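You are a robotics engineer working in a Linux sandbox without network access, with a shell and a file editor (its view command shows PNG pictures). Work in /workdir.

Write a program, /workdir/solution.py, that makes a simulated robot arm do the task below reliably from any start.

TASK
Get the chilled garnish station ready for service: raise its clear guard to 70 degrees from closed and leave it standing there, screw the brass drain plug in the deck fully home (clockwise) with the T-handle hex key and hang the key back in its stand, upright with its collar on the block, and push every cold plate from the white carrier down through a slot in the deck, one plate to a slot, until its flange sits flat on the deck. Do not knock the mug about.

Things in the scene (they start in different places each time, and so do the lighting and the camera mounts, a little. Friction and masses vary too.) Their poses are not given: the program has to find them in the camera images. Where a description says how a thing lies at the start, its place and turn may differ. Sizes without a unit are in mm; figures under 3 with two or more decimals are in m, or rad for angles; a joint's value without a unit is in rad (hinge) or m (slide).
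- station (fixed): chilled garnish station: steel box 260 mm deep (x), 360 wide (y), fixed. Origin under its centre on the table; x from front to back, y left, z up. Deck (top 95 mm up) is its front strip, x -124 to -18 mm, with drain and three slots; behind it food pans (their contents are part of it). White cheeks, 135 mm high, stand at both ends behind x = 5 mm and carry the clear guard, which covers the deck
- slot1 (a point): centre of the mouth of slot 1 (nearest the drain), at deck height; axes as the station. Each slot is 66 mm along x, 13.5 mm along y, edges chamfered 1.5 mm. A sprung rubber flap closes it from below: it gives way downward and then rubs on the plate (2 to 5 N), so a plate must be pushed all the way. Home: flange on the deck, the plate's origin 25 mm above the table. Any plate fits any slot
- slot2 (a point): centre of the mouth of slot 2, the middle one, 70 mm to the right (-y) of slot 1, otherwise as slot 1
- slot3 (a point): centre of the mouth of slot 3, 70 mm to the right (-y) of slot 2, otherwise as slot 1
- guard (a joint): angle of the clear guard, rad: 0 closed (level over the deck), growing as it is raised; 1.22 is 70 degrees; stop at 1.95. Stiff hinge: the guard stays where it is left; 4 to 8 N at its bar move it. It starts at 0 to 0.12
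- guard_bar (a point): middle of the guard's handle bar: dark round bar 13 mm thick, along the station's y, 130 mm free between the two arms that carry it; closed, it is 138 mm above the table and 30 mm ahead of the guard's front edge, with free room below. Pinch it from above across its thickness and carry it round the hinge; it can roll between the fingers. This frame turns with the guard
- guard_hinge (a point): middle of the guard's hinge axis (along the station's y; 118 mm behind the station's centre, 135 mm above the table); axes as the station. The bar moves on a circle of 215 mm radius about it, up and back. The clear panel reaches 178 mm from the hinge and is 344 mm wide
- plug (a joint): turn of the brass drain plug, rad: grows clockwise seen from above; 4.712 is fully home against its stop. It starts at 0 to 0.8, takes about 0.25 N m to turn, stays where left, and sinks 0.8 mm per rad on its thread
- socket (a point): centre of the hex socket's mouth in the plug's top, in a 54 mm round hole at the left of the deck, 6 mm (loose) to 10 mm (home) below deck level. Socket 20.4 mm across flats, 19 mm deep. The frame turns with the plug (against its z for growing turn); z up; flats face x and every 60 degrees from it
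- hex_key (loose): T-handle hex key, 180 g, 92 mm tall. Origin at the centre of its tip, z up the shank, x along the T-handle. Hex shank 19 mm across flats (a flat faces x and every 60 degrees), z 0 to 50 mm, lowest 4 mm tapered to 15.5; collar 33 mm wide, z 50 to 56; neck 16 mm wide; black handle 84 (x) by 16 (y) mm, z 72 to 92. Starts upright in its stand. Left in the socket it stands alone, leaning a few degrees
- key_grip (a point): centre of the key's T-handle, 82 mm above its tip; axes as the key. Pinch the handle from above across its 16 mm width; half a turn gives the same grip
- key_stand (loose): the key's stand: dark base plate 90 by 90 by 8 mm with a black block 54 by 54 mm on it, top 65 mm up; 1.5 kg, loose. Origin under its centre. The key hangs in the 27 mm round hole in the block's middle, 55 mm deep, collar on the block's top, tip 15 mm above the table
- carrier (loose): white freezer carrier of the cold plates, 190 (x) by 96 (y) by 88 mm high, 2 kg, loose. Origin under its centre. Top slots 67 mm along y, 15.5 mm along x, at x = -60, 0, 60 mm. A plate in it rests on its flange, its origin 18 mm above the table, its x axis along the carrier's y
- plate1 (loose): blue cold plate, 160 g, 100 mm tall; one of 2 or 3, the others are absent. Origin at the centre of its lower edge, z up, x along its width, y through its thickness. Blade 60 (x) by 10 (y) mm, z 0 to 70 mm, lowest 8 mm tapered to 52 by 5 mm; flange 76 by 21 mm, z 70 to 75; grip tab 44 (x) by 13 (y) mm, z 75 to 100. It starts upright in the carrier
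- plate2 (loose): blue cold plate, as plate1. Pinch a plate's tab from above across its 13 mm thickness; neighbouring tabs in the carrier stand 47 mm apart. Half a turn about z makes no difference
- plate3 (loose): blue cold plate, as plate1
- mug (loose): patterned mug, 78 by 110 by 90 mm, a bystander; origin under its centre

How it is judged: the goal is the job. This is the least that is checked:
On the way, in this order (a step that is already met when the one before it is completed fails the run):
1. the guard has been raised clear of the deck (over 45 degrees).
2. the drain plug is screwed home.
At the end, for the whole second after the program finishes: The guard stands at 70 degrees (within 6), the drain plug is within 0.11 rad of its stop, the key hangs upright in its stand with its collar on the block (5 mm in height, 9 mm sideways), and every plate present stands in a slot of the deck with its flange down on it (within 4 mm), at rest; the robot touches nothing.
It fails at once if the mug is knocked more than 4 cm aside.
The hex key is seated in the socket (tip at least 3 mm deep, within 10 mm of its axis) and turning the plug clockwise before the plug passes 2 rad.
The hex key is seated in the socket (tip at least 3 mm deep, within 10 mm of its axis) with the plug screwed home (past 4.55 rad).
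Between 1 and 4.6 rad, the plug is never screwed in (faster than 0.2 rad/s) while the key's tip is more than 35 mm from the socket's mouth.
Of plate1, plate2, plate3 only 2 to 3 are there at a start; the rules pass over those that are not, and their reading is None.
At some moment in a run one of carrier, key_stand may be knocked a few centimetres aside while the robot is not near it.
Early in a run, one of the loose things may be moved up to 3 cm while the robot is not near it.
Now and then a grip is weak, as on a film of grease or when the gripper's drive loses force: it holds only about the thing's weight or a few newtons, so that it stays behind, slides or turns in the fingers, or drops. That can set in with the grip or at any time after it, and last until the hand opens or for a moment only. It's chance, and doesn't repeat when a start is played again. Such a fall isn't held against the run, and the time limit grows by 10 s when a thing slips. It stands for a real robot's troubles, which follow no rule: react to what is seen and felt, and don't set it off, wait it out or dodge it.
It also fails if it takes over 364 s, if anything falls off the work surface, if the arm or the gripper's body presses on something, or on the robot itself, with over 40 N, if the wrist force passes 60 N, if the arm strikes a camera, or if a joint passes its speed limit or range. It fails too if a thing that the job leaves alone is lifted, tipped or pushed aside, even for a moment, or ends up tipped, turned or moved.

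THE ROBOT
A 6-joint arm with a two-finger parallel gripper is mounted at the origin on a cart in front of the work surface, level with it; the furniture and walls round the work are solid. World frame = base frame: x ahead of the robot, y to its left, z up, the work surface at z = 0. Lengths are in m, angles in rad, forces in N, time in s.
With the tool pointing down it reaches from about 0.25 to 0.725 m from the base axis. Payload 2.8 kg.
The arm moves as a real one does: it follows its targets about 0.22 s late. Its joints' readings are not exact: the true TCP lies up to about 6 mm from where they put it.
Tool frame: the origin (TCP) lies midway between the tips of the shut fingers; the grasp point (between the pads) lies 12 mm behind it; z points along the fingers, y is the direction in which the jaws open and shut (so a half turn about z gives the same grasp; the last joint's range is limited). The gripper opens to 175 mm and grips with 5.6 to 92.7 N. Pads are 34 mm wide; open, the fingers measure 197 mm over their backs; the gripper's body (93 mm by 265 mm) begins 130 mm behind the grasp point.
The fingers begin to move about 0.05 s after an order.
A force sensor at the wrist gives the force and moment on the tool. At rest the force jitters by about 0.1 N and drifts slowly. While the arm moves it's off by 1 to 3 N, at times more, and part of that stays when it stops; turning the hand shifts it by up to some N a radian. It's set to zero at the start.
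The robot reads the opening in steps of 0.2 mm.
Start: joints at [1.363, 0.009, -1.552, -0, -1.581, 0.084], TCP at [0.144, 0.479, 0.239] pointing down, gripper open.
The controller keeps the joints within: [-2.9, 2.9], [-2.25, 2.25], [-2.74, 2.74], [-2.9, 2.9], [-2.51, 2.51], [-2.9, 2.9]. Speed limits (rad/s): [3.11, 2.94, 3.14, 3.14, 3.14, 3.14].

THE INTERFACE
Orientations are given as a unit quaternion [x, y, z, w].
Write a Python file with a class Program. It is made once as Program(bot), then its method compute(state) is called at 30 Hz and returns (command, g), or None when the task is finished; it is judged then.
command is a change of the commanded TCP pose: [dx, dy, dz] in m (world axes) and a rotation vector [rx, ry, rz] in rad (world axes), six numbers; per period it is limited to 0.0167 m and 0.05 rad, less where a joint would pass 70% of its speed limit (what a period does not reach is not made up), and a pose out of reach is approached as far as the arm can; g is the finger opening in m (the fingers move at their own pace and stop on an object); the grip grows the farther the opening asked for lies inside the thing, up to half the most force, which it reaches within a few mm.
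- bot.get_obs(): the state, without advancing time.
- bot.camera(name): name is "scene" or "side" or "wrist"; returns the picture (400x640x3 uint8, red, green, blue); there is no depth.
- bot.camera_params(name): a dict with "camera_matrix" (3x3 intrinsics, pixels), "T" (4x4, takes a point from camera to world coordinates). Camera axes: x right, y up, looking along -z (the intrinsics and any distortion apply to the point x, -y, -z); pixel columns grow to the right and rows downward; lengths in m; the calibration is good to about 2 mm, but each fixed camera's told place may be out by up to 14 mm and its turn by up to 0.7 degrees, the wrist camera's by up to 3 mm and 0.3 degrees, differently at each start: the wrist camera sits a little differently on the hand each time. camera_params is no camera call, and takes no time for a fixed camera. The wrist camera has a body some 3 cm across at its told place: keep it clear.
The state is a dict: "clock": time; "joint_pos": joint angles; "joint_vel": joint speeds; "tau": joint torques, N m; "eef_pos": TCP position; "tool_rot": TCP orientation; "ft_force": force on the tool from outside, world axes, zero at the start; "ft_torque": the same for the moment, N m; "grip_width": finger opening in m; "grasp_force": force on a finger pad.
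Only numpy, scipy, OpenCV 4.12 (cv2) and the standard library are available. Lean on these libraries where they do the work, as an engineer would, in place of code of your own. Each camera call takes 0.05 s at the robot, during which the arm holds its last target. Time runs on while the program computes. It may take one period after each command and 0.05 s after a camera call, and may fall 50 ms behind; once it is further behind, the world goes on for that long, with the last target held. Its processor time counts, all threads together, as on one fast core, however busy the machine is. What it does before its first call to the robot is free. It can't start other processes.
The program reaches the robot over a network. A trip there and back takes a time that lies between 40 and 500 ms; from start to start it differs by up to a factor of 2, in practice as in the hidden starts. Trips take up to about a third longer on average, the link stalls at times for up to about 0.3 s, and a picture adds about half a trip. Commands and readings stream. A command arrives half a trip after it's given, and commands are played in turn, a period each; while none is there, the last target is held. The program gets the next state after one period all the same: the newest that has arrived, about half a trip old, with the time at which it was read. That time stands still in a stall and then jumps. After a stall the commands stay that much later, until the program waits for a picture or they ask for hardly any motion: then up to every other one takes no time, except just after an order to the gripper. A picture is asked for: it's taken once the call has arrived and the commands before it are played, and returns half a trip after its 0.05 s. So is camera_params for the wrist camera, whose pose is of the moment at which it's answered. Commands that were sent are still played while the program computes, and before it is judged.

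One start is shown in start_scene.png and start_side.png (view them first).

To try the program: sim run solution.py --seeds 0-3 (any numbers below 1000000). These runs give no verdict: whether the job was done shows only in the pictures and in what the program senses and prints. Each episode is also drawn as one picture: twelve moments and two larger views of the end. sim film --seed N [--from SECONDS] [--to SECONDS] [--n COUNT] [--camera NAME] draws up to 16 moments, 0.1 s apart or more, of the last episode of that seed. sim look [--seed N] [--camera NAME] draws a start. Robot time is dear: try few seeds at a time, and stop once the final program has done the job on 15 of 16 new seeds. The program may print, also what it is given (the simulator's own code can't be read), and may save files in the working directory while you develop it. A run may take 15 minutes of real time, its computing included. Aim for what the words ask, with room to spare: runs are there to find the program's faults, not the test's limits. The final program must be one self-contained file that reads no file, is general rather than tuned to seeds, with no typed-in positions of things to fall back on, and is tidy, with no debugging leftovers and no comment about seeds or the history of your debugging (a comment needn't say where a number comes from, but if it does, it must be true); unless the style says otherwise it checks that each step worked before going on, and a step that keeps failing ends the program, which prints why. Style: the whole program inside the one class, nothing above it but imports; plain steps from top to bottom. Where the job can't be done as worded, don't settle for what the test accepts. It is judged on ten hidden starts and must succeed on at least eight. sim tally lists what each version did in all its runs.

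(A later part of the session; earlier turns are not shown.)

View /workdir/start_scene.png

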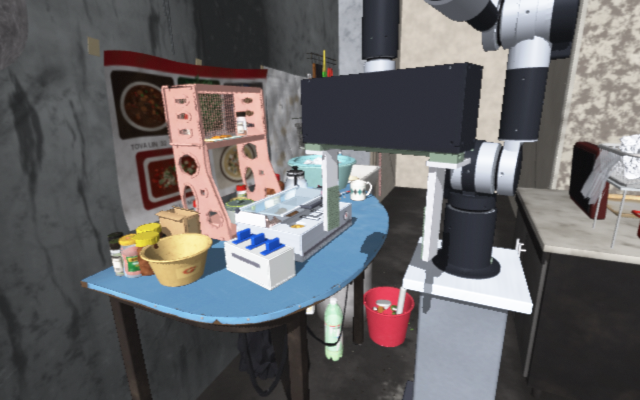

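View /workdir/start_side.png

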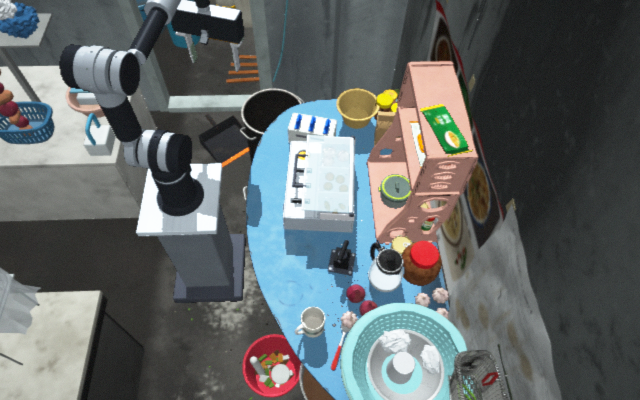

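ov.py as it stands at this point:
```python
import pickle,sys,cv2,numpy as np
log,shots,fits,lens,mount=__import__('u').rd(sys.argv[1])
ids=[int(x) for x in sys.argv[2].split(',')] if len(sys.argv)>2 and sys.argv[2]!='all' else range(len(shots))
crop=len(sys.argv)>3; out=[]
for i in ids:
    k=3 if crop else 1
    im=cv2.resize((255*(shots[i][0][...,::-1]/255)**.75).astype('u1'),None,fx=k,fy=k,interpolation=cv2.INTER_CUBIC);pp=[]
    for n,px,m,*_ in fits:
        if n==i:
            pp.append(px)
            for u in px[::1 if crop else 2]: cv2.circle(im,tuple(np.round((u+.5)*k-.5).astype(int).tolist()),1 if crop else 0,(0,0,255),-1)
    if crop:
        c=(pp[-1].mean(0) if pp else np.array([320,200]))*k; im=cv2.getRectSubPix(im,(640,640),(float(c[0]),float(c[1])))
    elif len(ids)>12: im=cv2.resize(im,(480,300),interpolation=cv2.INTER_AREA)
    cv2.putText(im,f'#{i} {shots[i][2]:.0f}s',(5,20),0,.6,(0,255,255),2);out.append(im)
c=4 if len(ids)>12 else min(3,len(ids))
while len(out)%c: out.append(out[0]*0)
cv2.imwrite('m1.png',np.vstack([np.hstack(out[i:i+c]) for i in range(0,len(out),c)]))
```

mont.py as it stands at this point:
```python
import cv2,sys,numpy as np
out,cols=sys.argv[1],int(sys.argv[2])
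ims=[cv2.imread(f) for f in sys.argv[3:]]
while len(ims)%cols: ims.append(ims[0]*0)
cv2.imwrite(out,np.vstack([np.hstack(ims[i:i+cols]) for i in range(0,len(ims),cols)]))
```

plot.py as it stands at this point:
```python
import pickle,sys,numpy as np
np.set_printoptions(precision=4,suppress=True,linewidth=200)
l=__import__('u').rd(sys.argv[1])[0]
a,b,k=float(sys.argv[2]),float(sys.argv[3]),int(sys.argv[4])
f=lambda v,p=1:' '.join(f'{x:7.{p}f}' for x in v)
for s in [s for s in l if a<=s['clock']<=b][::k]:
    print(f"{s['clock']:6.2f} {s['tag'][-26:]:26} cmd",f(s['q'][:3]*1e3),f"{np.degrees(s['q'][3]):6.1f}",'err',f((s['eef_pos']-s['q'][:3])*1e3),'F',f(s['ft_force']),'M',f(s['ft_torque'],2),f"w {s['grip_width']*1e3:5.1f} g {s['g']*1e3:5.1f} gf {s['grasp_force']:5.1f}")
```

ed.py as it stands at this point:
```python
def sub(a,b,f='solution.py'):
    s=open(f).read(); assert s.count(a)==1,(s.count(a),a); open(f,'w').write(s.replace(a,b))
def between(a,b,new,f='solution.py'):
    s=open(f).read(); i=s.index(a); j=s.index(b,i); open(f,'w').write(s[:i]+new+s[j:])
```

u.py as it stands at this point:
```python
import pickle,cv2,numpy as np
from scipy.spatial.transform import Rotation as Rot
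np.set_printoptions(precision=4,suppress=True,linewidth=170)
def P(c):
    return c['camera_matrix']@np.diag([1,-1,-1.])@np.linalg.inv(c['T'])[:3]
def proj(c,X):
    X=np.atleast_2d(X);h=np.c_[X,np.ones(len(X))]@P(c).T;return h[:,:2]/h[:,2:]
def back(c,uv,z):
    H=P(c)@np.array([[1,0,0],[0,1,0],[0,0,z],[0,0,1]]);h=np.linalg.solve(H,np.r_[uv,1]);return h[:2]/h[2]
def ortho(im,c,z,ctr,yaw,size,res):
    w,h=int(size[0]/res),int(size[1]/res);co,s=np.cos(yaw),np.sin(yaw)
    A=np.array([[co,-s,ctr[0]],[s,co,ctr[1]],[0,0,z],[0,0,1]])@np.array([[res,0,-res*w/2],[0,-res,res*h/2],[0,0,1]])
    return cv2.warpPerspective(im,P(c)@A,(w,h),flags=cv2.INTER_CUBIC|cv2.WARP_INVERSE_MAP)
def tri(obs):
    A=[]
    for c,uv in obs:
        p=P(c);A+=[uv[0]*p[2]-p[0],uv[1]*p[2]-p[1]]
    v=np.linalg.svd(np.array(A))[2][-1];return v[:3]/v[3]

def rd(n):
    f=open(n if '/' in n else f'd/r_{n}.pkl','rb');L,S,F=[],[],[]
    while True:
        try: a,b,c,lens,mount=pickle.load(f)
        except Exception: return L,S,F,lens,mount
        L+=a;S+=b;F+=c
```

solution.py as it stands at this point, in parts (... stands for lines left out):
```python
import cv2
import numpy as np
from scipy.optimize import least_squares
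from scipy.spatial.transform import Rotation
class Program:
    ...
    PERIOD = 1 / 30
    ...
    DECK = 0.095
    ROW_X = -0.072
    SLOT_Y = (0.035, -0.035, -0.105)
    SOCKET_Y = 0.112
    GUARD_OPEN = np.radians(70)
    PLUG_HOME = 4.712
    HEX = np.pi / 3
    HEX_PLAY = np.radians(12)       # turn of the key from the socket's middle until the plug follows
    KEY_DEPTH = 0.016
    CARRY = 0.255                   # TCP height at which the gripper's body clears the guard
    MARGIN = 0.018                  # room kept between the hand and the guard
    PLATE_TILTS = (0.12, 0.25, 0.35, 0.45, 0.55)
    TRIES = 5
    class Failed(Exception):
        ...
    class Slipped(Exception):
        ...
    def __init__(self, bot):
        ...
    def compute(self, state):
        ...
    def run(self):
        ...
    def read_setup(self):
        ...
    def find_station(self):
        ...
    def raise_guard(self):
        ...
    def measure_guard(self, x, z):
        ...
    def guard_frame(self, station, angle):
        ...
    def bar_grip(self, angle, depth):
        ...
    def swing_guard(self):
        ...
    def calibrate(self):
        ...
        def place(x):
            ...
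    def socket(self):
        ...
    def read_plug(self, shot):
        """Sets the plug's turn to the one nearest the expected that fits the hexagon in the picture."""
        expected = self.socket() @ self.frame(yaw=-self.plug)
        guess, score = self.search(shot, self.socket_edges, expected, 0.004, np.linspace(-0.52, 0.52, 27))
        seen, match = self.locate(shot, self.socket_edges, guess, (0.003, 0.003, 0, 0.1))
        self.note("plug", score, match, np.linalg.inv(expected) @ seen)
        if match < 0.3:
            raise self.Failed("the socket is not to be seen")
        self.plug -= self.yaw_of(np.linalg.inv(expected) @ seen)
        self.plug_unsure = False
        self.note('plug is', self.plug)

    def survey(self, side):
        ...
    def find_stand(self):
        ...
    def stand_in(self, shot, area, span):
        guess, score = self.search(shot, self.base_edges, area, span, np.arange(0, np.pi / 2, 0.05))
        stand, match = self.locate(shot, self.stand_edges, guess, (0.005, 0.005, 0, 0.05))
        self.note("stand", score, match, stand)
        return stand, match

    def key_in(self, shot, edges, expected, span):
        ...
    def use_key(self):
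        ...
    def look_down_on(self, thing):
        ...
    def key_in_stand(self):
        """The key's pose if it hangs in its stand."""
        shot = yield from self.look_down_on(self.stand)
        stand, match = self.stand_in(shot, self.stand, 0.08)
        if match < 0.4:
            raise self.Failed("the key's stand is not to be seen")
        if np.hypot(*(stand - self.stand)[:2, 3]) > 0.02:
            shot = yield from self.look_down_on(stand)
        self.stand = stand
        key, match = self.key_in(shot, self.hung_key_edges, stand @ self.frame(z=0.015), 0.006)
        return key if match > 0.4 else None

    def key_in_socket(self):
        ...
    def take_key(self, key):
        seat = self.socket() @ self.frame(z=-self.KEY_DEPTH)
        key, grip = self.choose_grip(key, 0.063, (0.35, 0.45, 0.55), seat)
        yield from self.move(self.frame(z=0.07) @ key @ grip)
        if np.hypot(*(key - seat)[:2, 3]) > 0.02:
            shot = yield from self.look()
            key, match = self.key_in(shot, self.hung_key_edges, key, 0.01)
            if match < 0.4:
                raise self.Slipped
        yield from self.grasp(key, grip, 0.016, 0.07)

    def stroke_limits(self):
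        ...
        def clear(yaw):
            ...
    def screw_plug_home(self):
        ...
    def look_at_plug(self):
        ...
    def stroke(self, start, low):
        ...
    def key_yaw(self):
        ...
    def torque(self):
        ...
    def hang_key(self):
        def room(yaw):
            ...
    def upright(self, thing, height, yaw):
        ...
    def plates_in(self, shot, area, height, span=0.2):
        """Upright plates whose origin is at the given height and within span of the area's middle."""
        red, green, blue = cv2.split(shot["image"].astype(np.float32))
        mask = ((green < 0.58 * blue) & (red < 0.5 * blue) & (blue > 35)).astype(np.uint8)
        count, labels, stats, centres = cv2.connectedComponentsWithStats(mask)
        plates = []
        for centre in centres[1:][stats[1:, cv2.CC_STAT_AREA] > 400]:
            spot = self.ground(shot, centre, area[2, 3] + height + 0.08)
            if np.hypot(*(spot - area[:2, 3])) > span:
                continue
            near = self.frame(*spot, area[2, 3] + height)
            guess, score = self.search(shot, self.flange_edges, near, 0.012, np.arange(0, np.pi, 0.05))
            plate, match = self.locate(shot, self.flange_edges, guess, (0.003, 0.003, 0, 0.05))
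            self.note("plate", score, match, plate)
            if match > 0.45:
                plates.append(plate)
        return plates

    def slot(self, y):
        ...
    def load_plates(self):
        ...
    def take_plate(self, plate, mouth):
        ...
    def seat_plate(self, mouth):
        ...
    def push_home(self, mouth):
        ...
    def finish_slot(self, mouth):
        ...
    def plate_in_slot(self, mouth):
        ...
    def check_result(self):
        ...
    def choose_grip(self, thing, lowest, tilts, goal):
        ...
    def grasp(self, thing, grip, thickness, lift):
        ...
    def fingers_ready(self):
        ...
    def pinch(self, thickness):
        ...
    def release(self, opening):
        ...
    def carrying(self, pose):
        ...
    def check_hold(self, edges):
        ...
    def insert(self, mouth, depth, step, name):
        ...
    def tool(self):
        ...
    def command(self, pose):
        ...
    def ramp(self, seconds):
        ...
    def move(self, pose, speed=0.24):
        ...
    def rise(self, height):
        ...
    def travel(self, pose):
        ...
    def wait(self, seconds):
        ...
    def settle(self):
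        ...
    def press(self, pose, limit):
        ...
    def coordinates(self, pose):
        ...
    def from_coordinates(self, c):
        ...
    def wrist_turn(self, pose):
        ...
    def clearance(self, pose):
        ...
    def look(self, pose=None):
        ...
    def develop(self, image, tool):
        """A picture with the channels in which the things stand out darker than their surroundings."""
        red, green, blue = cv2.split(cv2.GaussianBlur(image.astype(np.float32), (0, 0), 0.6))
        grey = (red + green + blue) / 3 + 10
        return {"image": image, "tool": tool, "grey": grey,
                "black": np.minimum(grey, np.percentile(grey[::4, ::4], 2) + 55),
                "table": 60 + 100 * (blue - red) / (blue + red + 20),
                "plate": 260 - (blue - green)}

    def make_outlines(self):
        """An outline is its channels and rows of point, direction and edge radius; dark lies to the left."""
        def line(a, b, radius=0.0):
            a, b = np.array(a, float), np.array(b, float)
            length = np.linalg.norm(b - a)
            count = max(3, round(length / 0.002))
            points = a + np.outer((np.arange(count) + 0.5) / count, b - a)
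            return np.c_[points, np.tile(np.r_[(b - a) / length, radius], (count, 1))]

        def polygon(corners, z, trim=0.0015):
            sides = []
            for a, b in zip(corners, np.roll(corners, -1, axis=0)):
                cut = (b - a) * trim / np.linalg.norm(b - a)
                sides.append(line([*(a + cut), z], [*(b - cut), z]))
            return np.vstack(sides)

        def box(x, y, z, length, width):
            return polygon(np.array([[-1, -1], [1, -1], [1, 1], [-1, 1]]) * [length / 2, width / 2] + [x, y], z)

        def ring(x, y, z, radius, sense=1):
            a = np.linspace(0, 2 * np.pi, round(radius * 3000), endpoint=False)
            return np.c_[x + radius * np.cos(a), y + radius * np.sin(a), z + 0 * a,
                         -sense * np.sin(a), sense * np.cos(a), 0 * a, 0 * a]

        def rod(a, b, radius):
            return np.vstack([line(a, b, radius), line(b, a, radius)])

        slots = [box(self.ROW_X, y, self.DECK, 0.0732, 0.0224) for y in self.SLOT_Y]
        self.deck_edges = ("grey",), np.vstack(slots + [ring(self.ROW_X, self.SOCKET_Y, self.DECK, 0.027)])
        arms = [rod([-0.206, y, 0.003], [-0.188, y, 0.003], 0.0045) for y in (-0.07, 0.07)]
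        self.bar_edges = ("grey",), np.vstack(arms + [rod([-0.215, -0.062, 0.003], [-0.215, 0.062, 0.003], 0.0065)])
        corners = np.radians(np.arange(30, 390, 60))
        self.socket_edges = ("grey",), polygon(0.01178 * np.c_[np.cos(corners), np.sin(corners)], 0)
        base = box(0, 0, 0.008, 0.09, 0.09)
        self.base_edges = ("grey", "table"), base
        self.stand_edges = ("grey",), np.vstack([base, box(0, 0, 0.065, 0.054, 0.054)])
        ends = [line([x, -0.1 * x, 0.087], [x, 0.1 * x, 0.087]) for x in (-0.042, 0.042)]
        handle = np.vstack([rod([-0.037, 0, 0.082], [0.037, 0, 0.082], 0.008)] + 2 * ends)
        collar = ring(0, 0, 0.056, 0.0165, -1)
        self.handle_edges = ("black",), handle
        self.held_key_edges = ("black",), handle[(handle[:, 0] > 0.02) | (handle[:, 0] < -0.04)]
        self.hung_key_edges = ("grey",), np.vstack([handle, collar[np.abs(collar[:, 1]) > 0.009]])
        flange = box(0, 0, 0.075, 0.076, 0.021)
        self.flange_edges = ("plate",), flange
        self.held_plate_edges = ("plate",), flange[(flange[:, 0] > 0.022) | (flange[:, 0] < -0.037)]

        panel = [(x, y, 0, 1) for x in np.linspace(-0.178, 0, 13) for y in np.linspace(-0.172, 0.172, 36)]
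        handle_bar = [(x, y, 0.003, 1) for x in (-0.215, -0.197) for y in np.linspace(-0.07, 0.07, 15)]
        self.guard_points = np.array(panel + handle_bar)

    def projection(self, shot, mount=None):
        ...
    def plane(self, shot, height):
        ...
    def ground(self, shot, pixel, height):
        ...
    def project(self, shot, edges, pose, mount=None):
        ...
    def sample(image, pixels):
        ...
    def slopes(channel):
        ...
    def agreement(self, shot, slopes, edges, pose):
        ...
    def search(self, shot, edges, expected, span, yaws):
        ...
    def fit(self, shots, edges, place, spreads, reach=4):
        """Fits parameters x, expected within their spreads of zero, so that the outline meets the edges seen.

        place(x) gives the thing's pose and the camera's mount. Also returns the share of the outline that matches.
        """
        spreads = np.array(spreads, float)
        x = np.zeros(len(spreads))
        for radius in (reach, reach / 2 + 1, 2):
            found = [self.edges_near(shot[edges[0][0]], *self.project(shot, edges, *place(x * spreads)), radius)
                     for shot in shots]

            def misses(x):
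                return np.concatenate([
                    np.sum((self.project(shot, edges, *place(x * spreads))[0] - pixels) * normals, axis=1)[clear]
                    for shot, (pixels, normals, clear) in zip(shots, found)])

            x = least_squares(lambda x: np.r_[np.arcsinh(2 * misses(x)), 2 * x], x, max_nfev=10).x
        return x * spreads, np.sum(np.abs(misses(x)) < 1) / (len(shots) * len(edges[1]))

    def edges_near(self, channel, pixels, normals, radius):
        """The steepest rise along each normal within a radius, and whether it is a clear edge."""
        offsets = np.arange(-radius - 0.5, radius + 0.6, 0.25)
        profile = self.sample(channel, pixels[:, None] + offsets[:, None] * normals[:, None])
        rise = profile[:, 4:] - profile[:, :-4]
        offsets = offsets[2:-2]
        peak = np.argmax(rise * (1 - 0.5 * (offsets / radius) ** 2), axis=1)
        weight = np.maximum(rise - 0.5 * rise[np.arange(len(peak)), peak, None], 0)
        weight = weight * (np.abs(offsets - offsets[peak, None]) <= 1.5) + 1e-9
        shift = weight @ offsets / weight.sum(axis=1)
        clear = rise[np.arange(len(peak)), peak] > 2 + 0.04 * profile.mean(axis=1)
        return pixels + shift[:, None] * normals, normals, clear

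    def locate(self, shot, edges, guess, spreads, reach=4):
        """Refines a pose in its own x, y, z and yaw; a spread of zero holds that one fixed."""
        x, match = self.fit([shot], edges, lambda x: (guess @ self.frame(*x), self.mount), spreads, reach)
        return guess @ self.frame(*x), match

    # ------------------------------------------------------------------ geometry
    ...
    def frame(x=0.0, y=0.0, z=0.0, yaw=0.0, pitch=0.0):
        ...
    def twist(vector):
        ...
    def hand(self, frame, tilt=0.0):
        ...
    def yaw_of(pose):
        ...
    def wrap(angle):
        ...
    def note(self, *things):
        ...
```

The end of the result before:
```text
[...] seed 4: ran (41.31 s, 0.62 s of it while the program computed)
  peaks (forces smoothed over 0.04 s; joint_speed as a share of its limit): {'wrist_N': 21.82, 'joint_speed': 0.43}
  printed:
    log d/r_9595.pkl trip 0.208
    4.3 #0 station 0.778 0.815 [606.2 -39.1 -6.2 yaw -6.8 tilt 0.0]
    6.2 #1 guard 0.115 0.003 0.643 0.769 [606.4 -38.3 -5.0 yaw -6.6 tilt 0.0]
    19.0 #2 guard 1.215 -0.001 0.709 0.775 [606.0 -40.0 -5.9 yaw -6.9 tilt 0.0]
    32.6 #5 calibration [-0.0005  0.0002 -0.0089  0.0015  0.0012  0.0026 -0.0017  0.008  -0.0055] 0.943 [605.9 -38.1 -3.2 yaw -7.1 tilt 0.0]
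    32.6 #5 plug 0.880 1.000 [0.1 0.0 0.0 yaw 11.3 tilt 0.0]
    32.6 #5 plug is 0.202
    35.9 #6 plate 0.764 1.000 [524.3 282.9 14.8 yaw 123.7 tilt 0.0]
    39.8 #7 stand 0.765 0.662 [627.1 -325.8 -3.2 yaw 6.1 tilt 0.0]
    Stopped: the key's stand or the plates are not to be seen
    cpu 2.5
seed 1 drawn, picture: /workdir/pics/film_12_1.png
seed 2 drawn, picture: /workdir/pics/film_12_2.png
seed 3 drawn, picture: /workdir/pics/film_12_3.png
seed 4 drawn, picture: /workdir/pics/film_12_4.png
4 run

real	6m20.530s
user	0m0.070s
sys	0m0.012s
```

```bash
cd /workdir; python3 ov.py 9606 4,8,9 c; cp m1.png a.png; python3 ov.py 9632 15,19,20 c; cp m1.png b.png; python3 ov.py 9594 14,19,20 c; python3 mont.py m2.png 1 a.png b.png m1.png;  python3 ov.py 9606 3,5,6,7,8,9; cp m1.png a.png; python3 ov.py 9595 5,6,7; python3 -c "
import cv2,numpy as np;cv2.imwrite('m1.png',np.vstack([cv2.imread('a.png'),cv2.imread('m1.png')]))"; python3 plot.py 9606 47.5 50 3; sim film --seed 3 --from 48.3 --to 49.1 --n 4 --camera wrist
```

View /workdir/m2.png

View /workdir/m1.png

View /workdir/pics/film_12_3.png

```text
 47.50 e_key/take_key/look/settle cmd   535.4  -273.1   151.0    5.2 err    -3.2     1.7    -0.8 F     0.4    -0.7    -0.7 M   -0.05    0.68   -0.01 w 129.9 g 130.0 gf   0.0
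 47.60 e_key/take_key/look/settle cmd   535.4  -273.1   151.0    5.2 err    -1.0     1.1    -0.4 F     0.0    -0.9    -0.1 M   -0.06    0.67   -0.01 w 129.9 g 130.0 gf   0.0
 47.72 e_key/take_key/look/settle cmd   535.4  -273.1   151.0    5.2 err    -0.1     0.6     0.0 F     0.3    -0.6     0.4 M   -0.05    0.69   -0.01 w 129.9 g 130.0 gf   0.0
 48.42 se_key/take_key/grasp/move cmd   535.5  -273.2   139.4    5.3 err    -0.0     0.1    11.9 F     0.3    -0.6    -0.1 M   -0.05    0.70    0.00 w 129.9 g  44.0 gf   0.0
 48.50 se_key/take_key/grasp/move cmd   535.6  -273.2   122.5    5.4 err    -0.1     0.1    28.8 F     0.1    -0.7     0.0 M   -0.05    0.71   -0.01 w 129.9 g  44.0 gf   0.0
 48.62 ke_key/grasp/fingers_ready cmd   535.6  -273.2   121.0    5.4 err    -0.1     0.2    30.3 F     0.2    -0.6     0.2 M   -0.05    0.70   -0.01 w 129.9 g  44.0 gf   0.0
 48.71 ke_key/grasp/fingers_ready cmd   535.6  -273.2   121.0    5.4 err    -0.1     0.2    30.3 F     0.1    -0.7     0.1 M   -0.06    0.70   -0.01 w 129.1 g  44.0 gf   0.0
 48.80 ke_key/grasp/fingers_ready cmd   535.6  -273.2   121.0    5.4 err     0.3    -0.1    29.7 F     0.2    -0.5     0.9 M   -0.06    0.67   -0.02 w 112.4 g  44.0 gf   0.0
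 48.92 ke_key/grasp/fingers_ready cmd   535.6  -273.2   121.0    5.4 err     1.3    -0.6    22.7 F     0.2    -0.4     1.3 M   -0.06    0.64   -0.01 w  83.9 g  44.0 gf   0.0
picture: /workdir/pics/part_1_3.png
```

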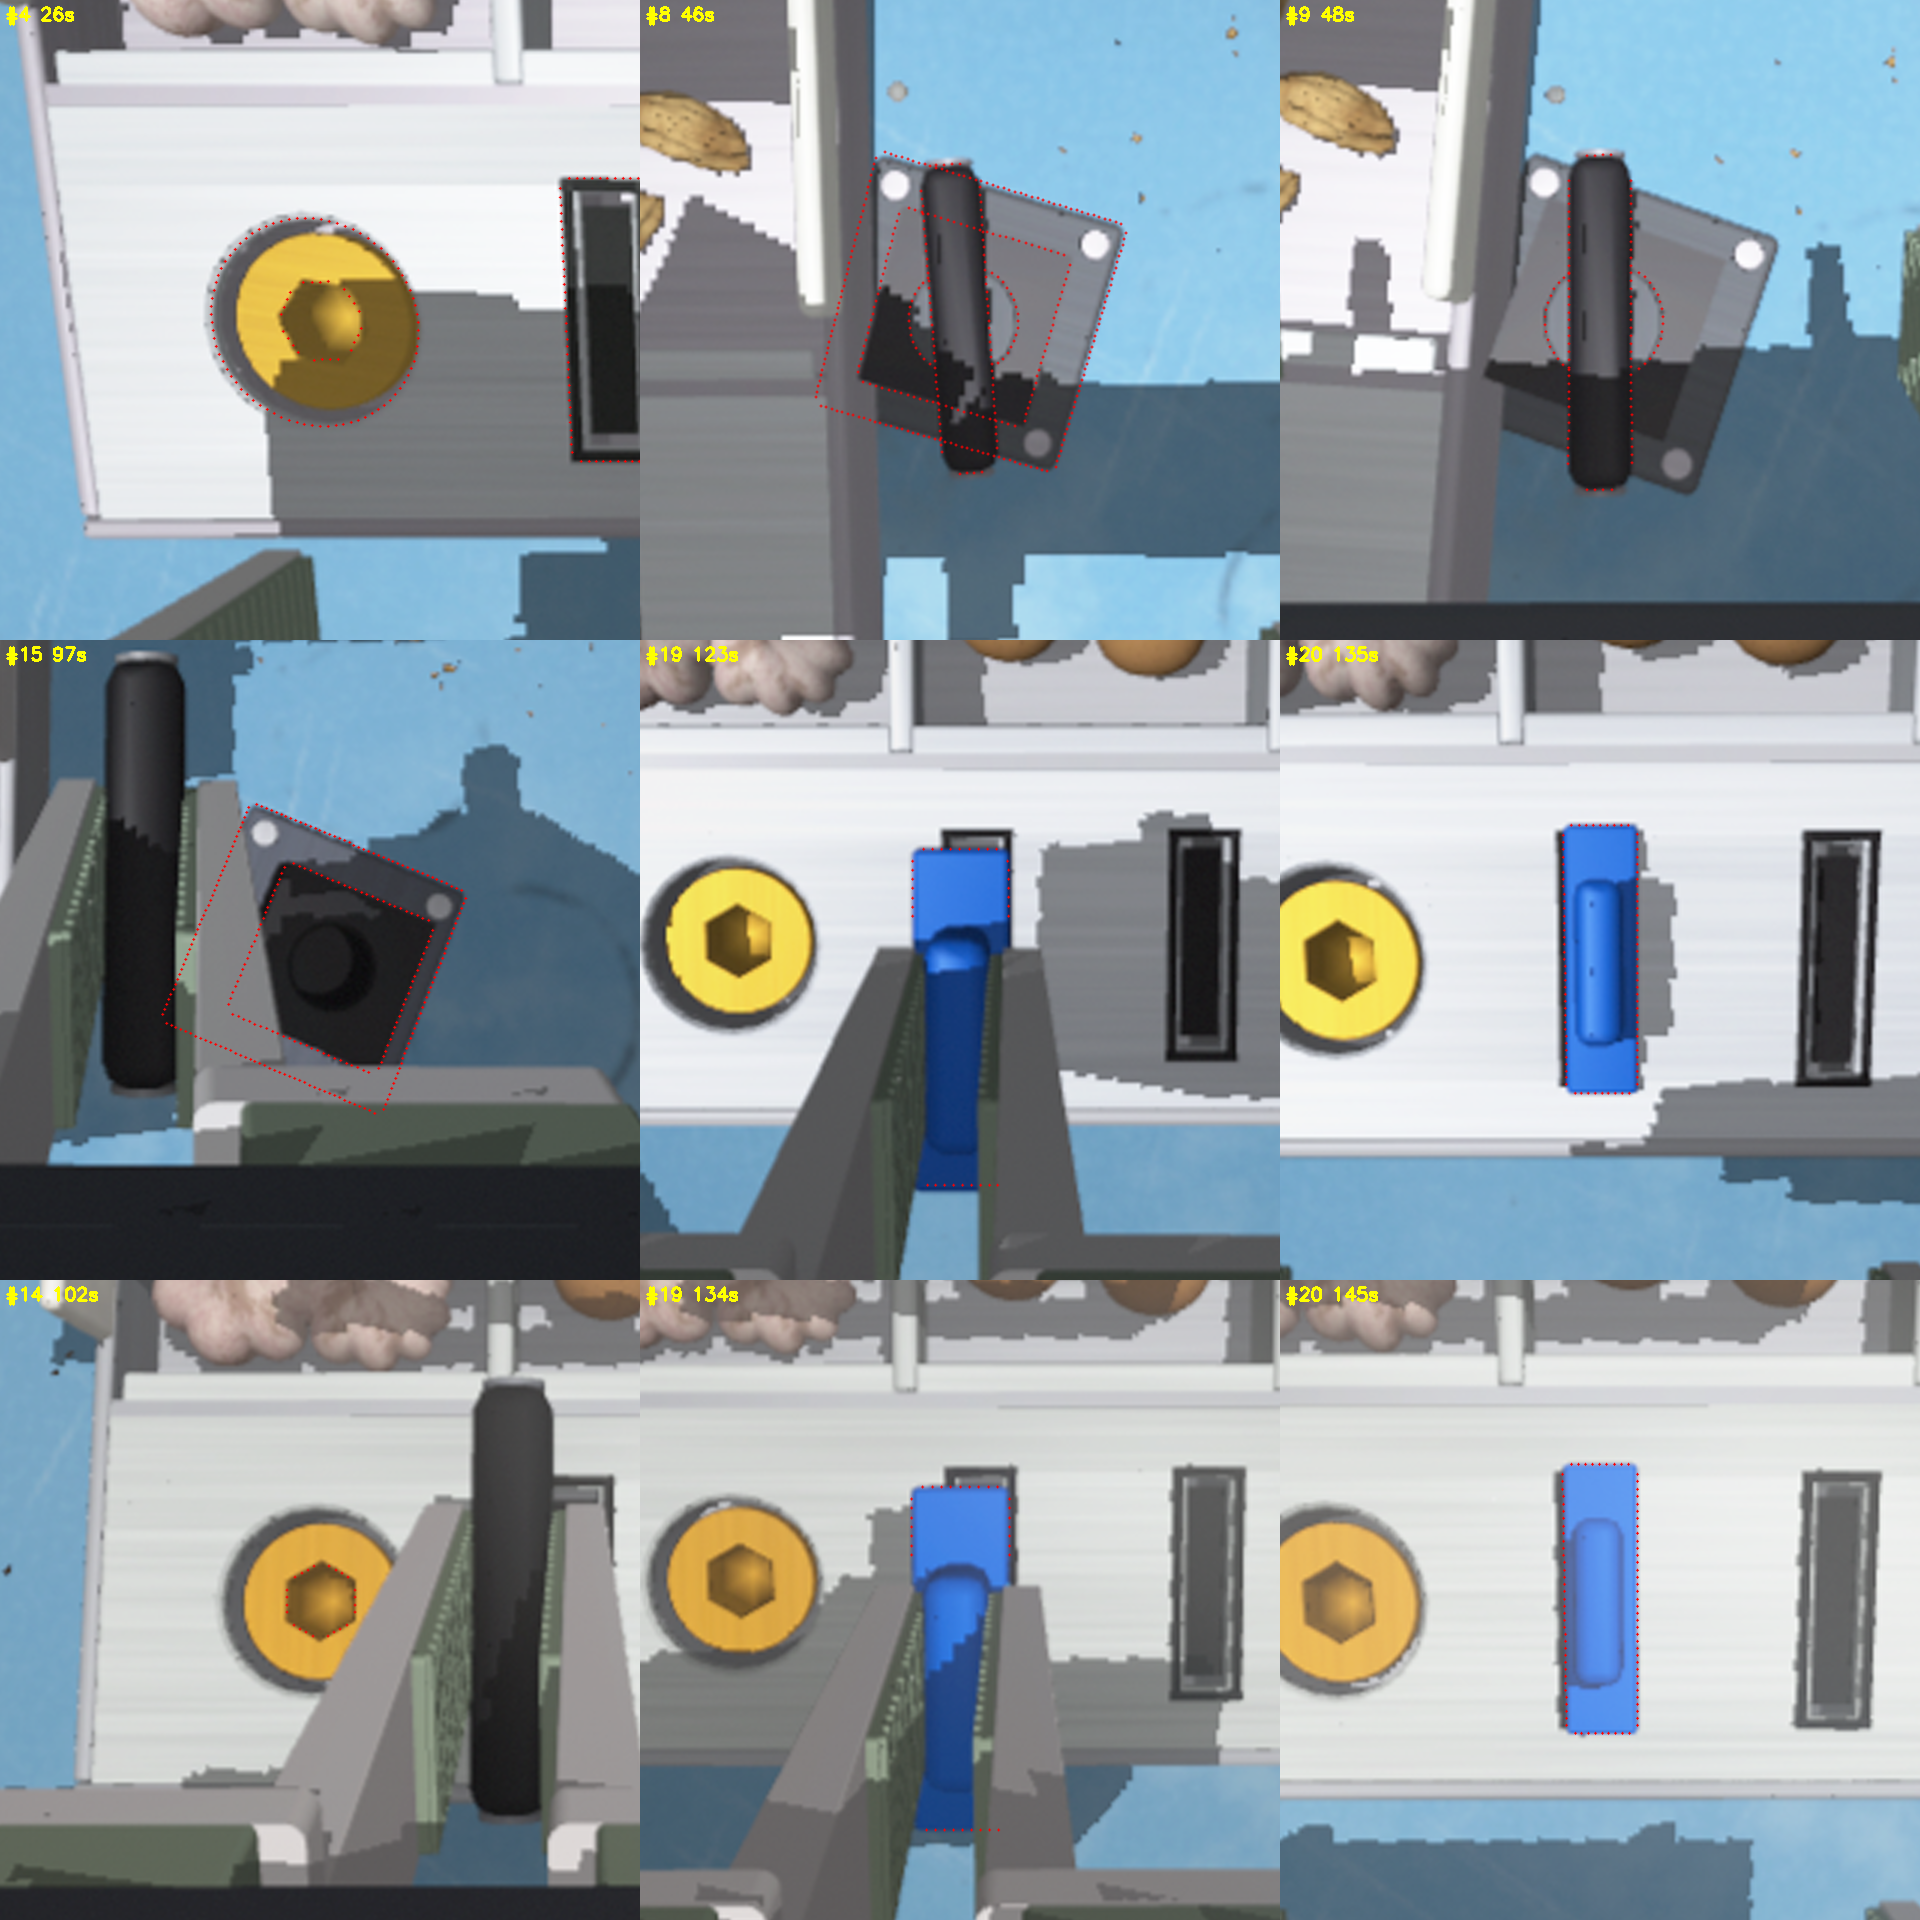

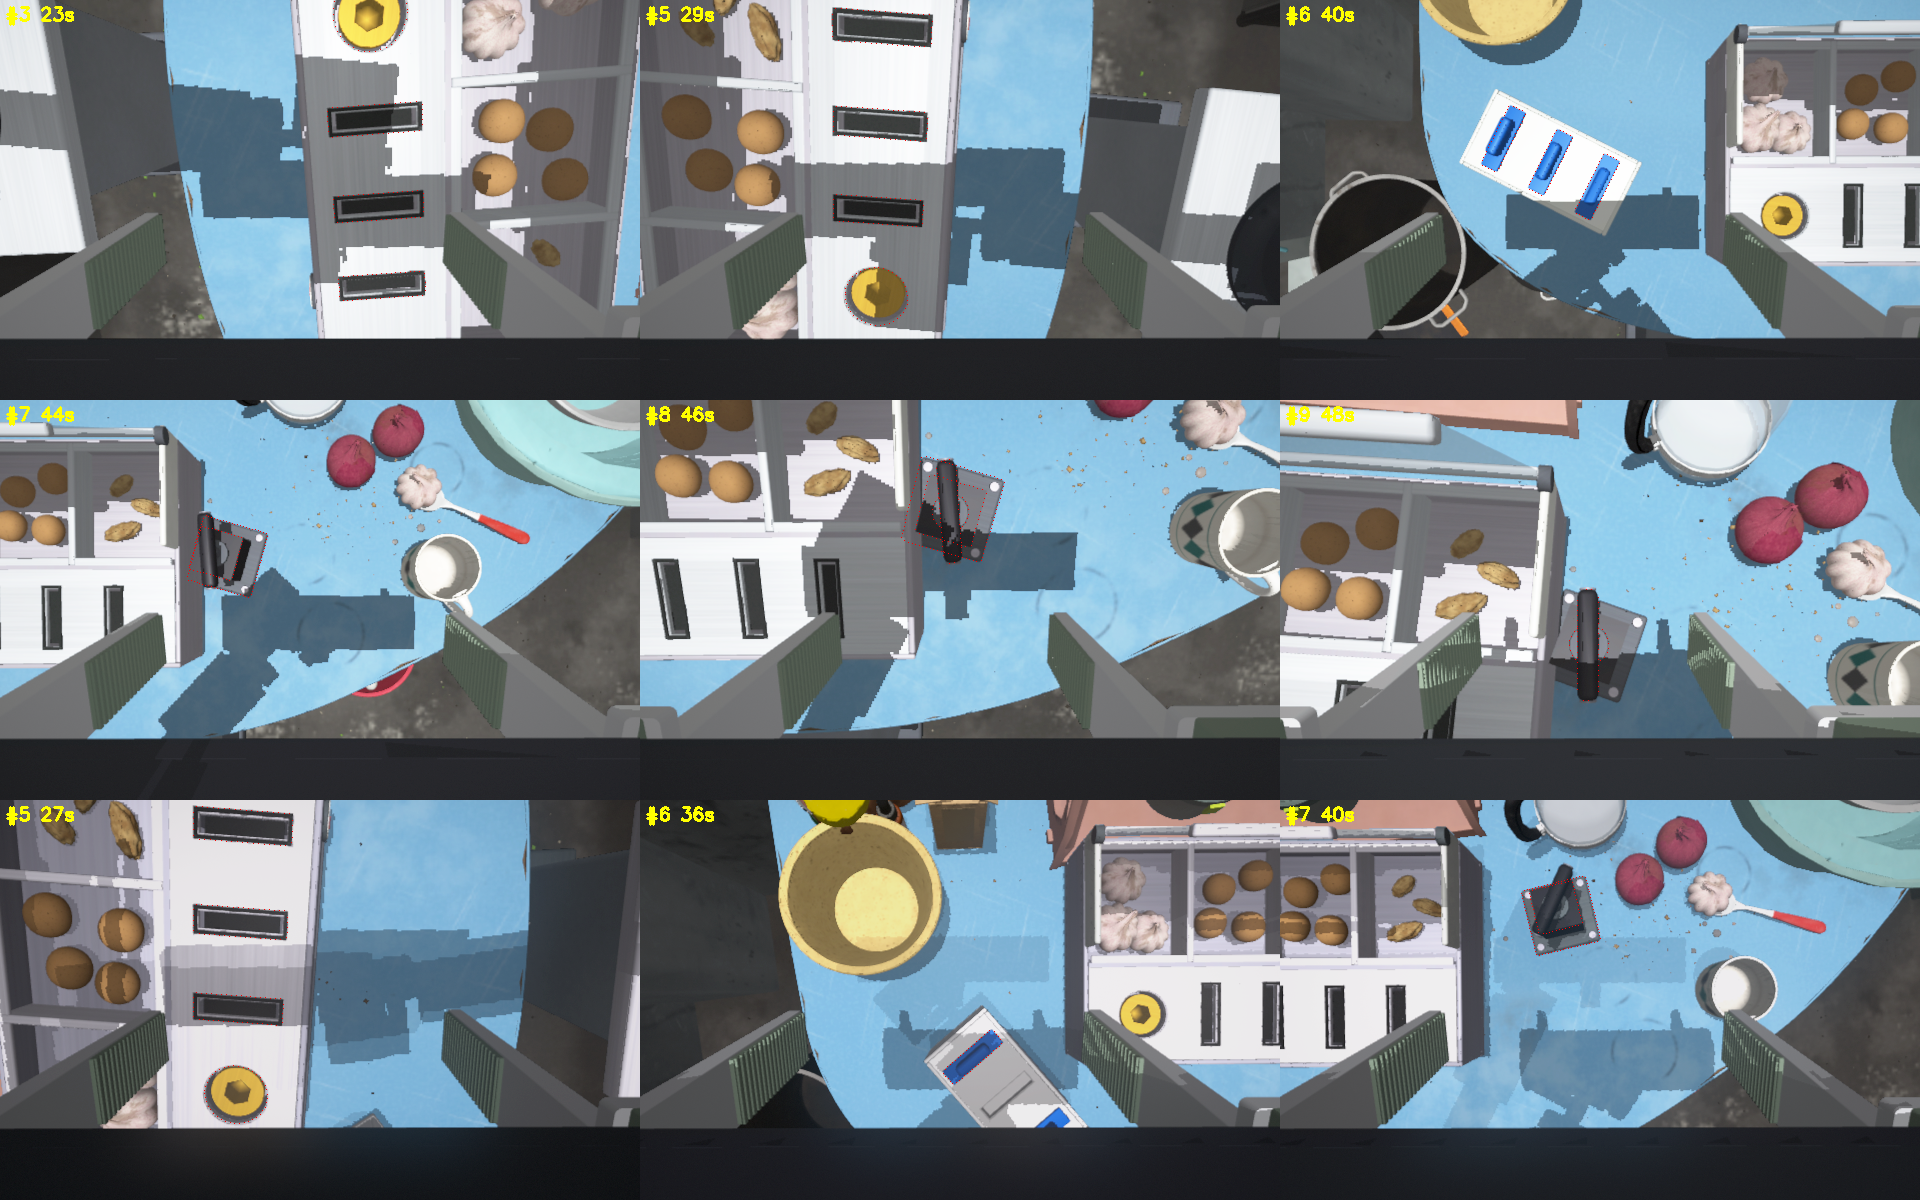

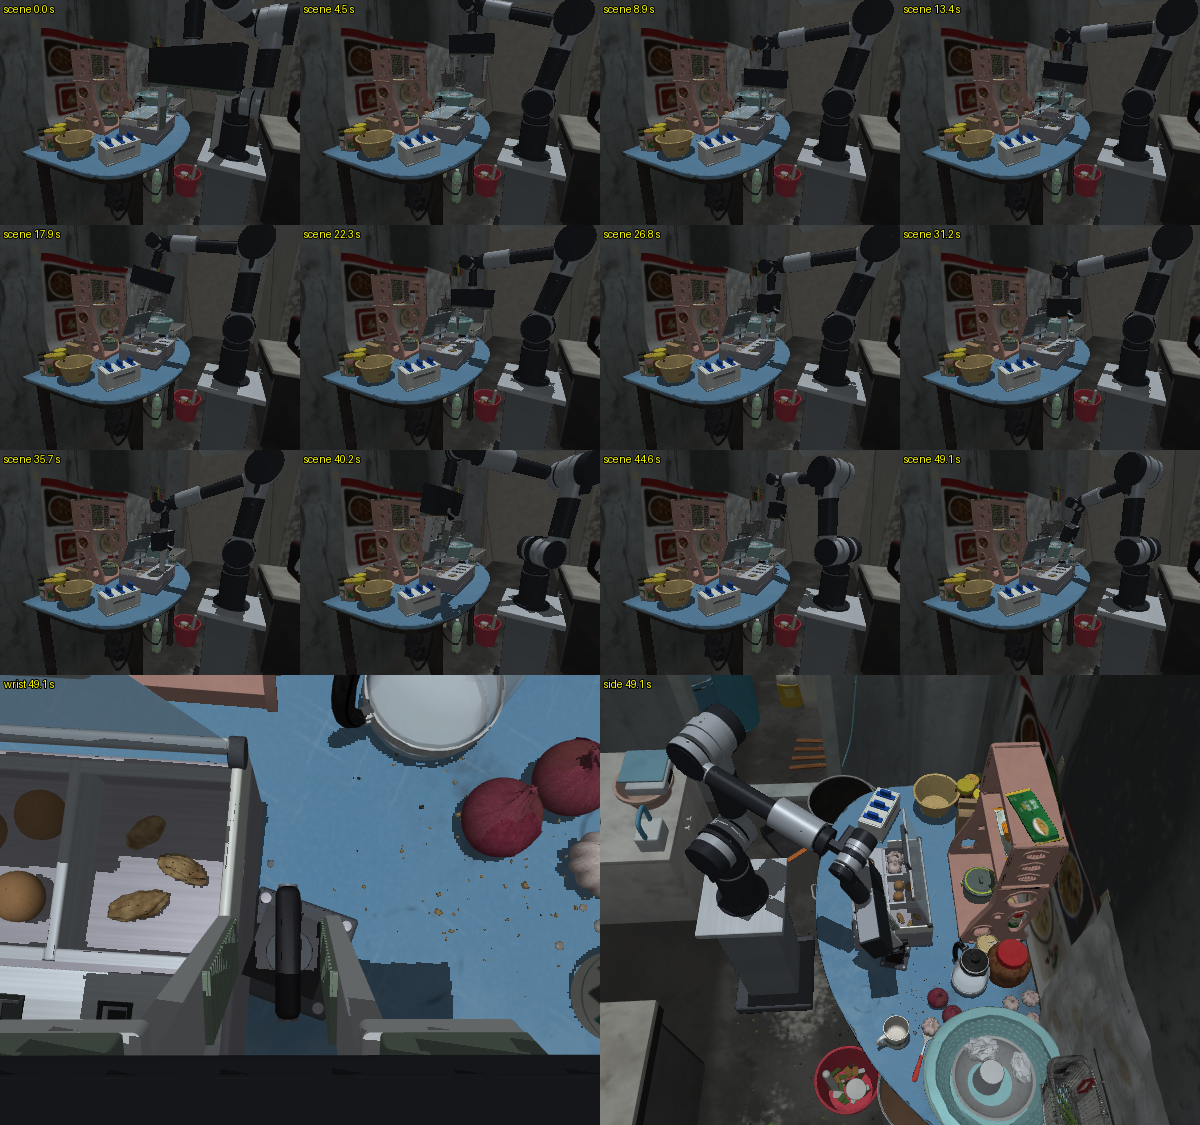

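```bash
cd /workdir; python3 - <<'E'
from ed import *
# colour localisation of edges
sub('''found = [self.edges_near(shot[edges[0][0]], *self''','''found = [self.edges_near(shot, edges[0][0], *self''')
between("    def edges_near","    def locate",'''    def edges_near(self, shot, channel, pixels, normals, radius):
        """The channel's steepest rise along each normal, placed by the change of colour, and whether it is clear."""
        offsets = np.arange(-radius - 0.5, radius + 0.6, 0.25)
        samples = pixels[:, None] + offsets[:, None] * normals[:, None]
        profile, colours = self.sample(shot[channel], samples), self.sample(shot["colour"], samples)
        offsets, rise = offsets[2:-2], profile[:, 4:] - profile[:, :-4]
        rows, peak = np.arange(len(pixels)), np.argmax(rise * (1 - 0.5 * (offsets / radius) ** 2), axis=1)
        change = np.linalg.norm(colours[:, 4:] - colours[:, :-4], axis=2) * (np.abs(offsets - offsets[peak, None]) <= 1.25)
        weight = np.maximum(change - 0.5 * change[rows, peak, None], 0) + 1e-9
        shift = weight @ offsets / weight.sum(axis=1)
        return pixels + shift[:, None] * normals, normals, rise[rows, peak] > 2 + 0.04 * profile.mean(axis=1)

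''')
between("        red, green, blue = cv2.split(cv2.Gauss","    def make_outlines",'''        colour = cv2.GaussianBlur(image.astype(np.float32), (0, 0), 0.6)
        red, green, blue = cv2.split(colour)
        grey = (red + green + blue) / 3 + 10
        return {"colour": colour, "tool": tool, "grey": grey,
                "black": 50 * np.minimum(grey / cv2.erode(grey, np.ones((11, 11))), 2),
                "table": 60 + 100 * (blue - red) / (blue + red + 20),
                "plate": 150 * np.minimum((green + 10) / (blue + 10), 0.85)}

''')
sub('cv2.split(shot["image"].astype(np.float32))','cv2.split(shot["colour"])')
sub("flange = box(0, 0, 0.075,","flange = box(0, 0, 0.0725,")
sub('self.handle_edges = ("black",)','self.handle_edges = ("grey",)')
sub("(flange[:, 0] < -0.037)]","((flange[:, 0] < -0.037) & (np.abs(flange[:, 1]) < 0.006))]")
E
cat > t3.py <<'E'
from u import *
import solution
p=solution.Program(None)
for n in ('9594','9632','9606','9595'):
    L,S,F,p.lens,_=rd(n)
    for k,px,m,pose in F:
        sh=p.develop(S[k][0],S[k][1]);p.mount=S[k][3];rel=np.linalg.inv(sh['tool'])@pose
        near=np.hypot(*rel[:2,3])<.04 and rel[2,3]<.1
        if near and len(px)<40:
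            key=abs(np.degrees(np.arccos(-rel[2,2]))-20)<2
            tilt=.35 if key else .12
            exp=sh['tool']@np.linalg.inv(p.hand(p.frame(.01*np.tan(tilt),0,(.063 if key else .078)+.017*np.sin(tilt)),tilt))
            r=[]
            for dz in (0,.006,.014):
                seen,mm=p.locate(sh,p.held_key_edges if key else p.held_plate_edges,exp@p.frame(z=dz),(.004,.002,.03,.01),8)
                r+=[((np.linalg.inv(exp)@seen)[:3,3]*1e3).round(1),round(mm,2)]
            print(n,k,'key' if key else 'plate',*r)
        elif len(px)==len(p.flange_edges[1]):
            s,mm=p.locate(sh,p.flange_edges,pose,(.003,.003,.02,.05));print(n,k,'flange',round(m,2),round(mm,2),(s[:3,3]*1e3).round(1))
        elif k>5 or len(px)==len(p.socket_edges[1]):
            for nm in ('stand_edges','hung_key_edges','socket_edges'):
                e=getattr(p,nm)
                if len(e[1])==len(px):
                    s,mm=p.locate(sh,e,pose,(.003,.003,0,.05));print(n,k,nm,round(m,2),round(mm,2),((s-pose)[:3,3]*1e3).round(1))
E
python3 t3.py
```

```text
9594 4 socket_edges 0.96 1.0 [-3.4  0.4  0. ]
9594 6 flange 0.66 0.67 [629.1 203.6  16.3]
9594 6 flange 0.77 0.77 [573.9 223.2  16.5]
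9594 7 stand_edges 0.79 0.79 [-0.  0.  0.]
9594 8 stand_edges 0.85 0.85 [ 0. -0.  0.]
9594 8 hung_key_edges 0.82 0.8 [0. 0. 0.]
9594 9 hung_key_edges 0.83 0.82 [0. 0. 0.]
9594 10 key [ 0.4 -0.4 -0.2] 1.0 [ 0.4 -0.4 -0.2] 1.0 [ 0.5 -0.5 -0.1] 1.0
9594 11 key [ 0.4 -0.4 -0.2] 1.0 [ 0.4 -0.5 -0.2] 1.0 [ 0.4 -0.5 -0.2] 1.0
9594 12 key [ 0.5 -0.5 -0.1] 1.0 [ 0.5 -0.5 -0.1] 1.0 [ 0.5 -0.5 -0.1] 1.0
9594 13 key [ 0.4 -0.4 -0.1] 1.0 [ 0.4 -0.5 -0.1] 1.0 [ 0.5 -0.5 -0. ] 1.0
9594 14 socket_edges 1.0 1.0 [0. 0. 0.]
9594 15 stand_edges 0.82 0.82 [0. 0. 0.]
9594 16 key [ 0.4 -0.5 -0.3] 1.0 [ 0.4 -0.5 -0.3] 1.0 [ 0.4 -0.5 -0.3] 1.0
9594 17 stand_edges 0.85 0.85 [ 0. -0.  0.]
9594 17 hung_key_edges 0.84 0.84 [0. 0. 0.]
9594 18 flange 1.0 1.0 [630.6 202.6  15.4]
9594 19 plate [-0.2 -0.5 -0.1] 0.96 [-0.2 -0.5 -0.1] 0.96 [-0.2 -0.5 -0.1] 0.96
9594 20 flange 1.0 1.0 [438.9 -79.7  23.2]
9594 21 flange 1.0 1.0 [575.1 222.9  16.3]
9594 22 plate [-0.2 -0.5  0.2] 0.96 [-0.2 -0.5  0.2] 0.96 [-0.1 -0.5  0.2] 0.96
9594 23 flange 1.0 1.0 [ 448.6 -148.7   22.9]
9632 4 socket_edges 1.0 1.0 [-4.3 -1.3  0. ]
9632 6 flange 1.0 1.0 [485.5 257.7  15. ]
9632 6 flange 0.79 0.77 [431.5 234.6  18.8]
9632 6 flange 0.61 0.62 [375.4 212.5  16.3]
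9632 7 stand_edges 0.88 0.88 [ 0. -0.  0.]
9632 8 stand_edges 0.83 0.83 [-0. -0.  0.]
9632 8 hung_key_edges 0.87 0.86 [0. 0. 0.]
9632 9 hung_key_edges 0.84 0.83 [-0. -0.  0.]
9632 10 key [ 0.5  0.4 -2. ] 1.0 [ 0.5  0.4 -2.1] 1.0 [ 0.5  0.4 -2. ] 1.0
9632 11 key [ 0.5  0.4 -2. ] 1.0 [ 0.5  0.3 -2.1] 1.0 [ 0.5  0.4 -2. ] 1.0
9632 12 key [ 0.5  0.4 -2. ] 1.0 [ 0.5  0.4 -2.1] 1.0 [ 0.5  0.4 -2. ] 1.0
9632 13 key [ 0.5  0.4 -2. ] 1.0 [ 0.5  0.4 -2.1] 1.0 [ 0.5  0.4 -2. ] 1.0
9632 14 socket_edges 1.0 1.0 [ 0. -0.  0.]
9632 15 stand_edges 0.57 0.57 [0. 0. 0.]
9632 16 key [ 0.4  0.3 -1.8] 1.0 [ 0.4  0.4 -1.8] 1.0 [ 0.4  0.3 -1.8] 1.0
9632 17 stand_edges 0.78 0.78 [-0. -0.  0.]
9632 17 hung_key_edges 0.92 0.92 [0. 0. 0.]
9632 18 flange 1.0 1.0 [485.1 257.8  16.6]
9632 19 plate [-0.4 -0.1  0. ] 0.96 [-0.4 -0.1  0. ] 0.96 [-0.4 -0.1  0.1] 0.96
9632 20 flange 1.0 1.0 [483.4 -26.3  23.8]
9632 21 flange 1.0 1.0 [430.2 234.6  16. ]
9632 22 plate [-0.4  0.   0. ] 0.96 [-0.4  0.   0. ] 0.96 [-0.4  0.   0.1] 0.96
9632 23 flange 1.0 1.0 [475.1 -94.9  22.9]
9632 24 flange 1.0 1.0 [374.6 212.   16. ]
9632 25 plate [-0.4  0.1 -0.3] 0.96 [-0.4  0.1 -0.3] 0.96 [-0.4  0.1 -0.2] 0.96
9632 26 flange 1.0 1.0 [ 466.5 -164.7   23.9]
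9606 4 socket_edges 0.46 0.46 [-2.3 -0.6  0. ]
9606 6 flange 0.76 0.76 [528.6 371.2  15.4]
9606 6 flange 1.0 1.0 [502.8 317.4  12.1]
9606 6 flange 1.0 1.0 [475.9 262.7  12.4]
9606 7 stand_edges 0.48 0.47 [-0.   0.1  0. ]
9606 8 stand_edges 0.58 0.58 [0. 0. 0.]
9606 8 hung_key_edges 0.66 0.66 [-0. -0.  0.]
9606 9 hung_key_edges 0.78 0.79 [0. 0. 0.]
9595 4 socket_edges 1.0 1.0 [-2.1 -1.7  0. ]
9595 6 flange 1.0 1.0 [524.4 282.9  17.8]
9595 7 stand_edges 0.66 0.66 [ 0. -0.  0.]
```

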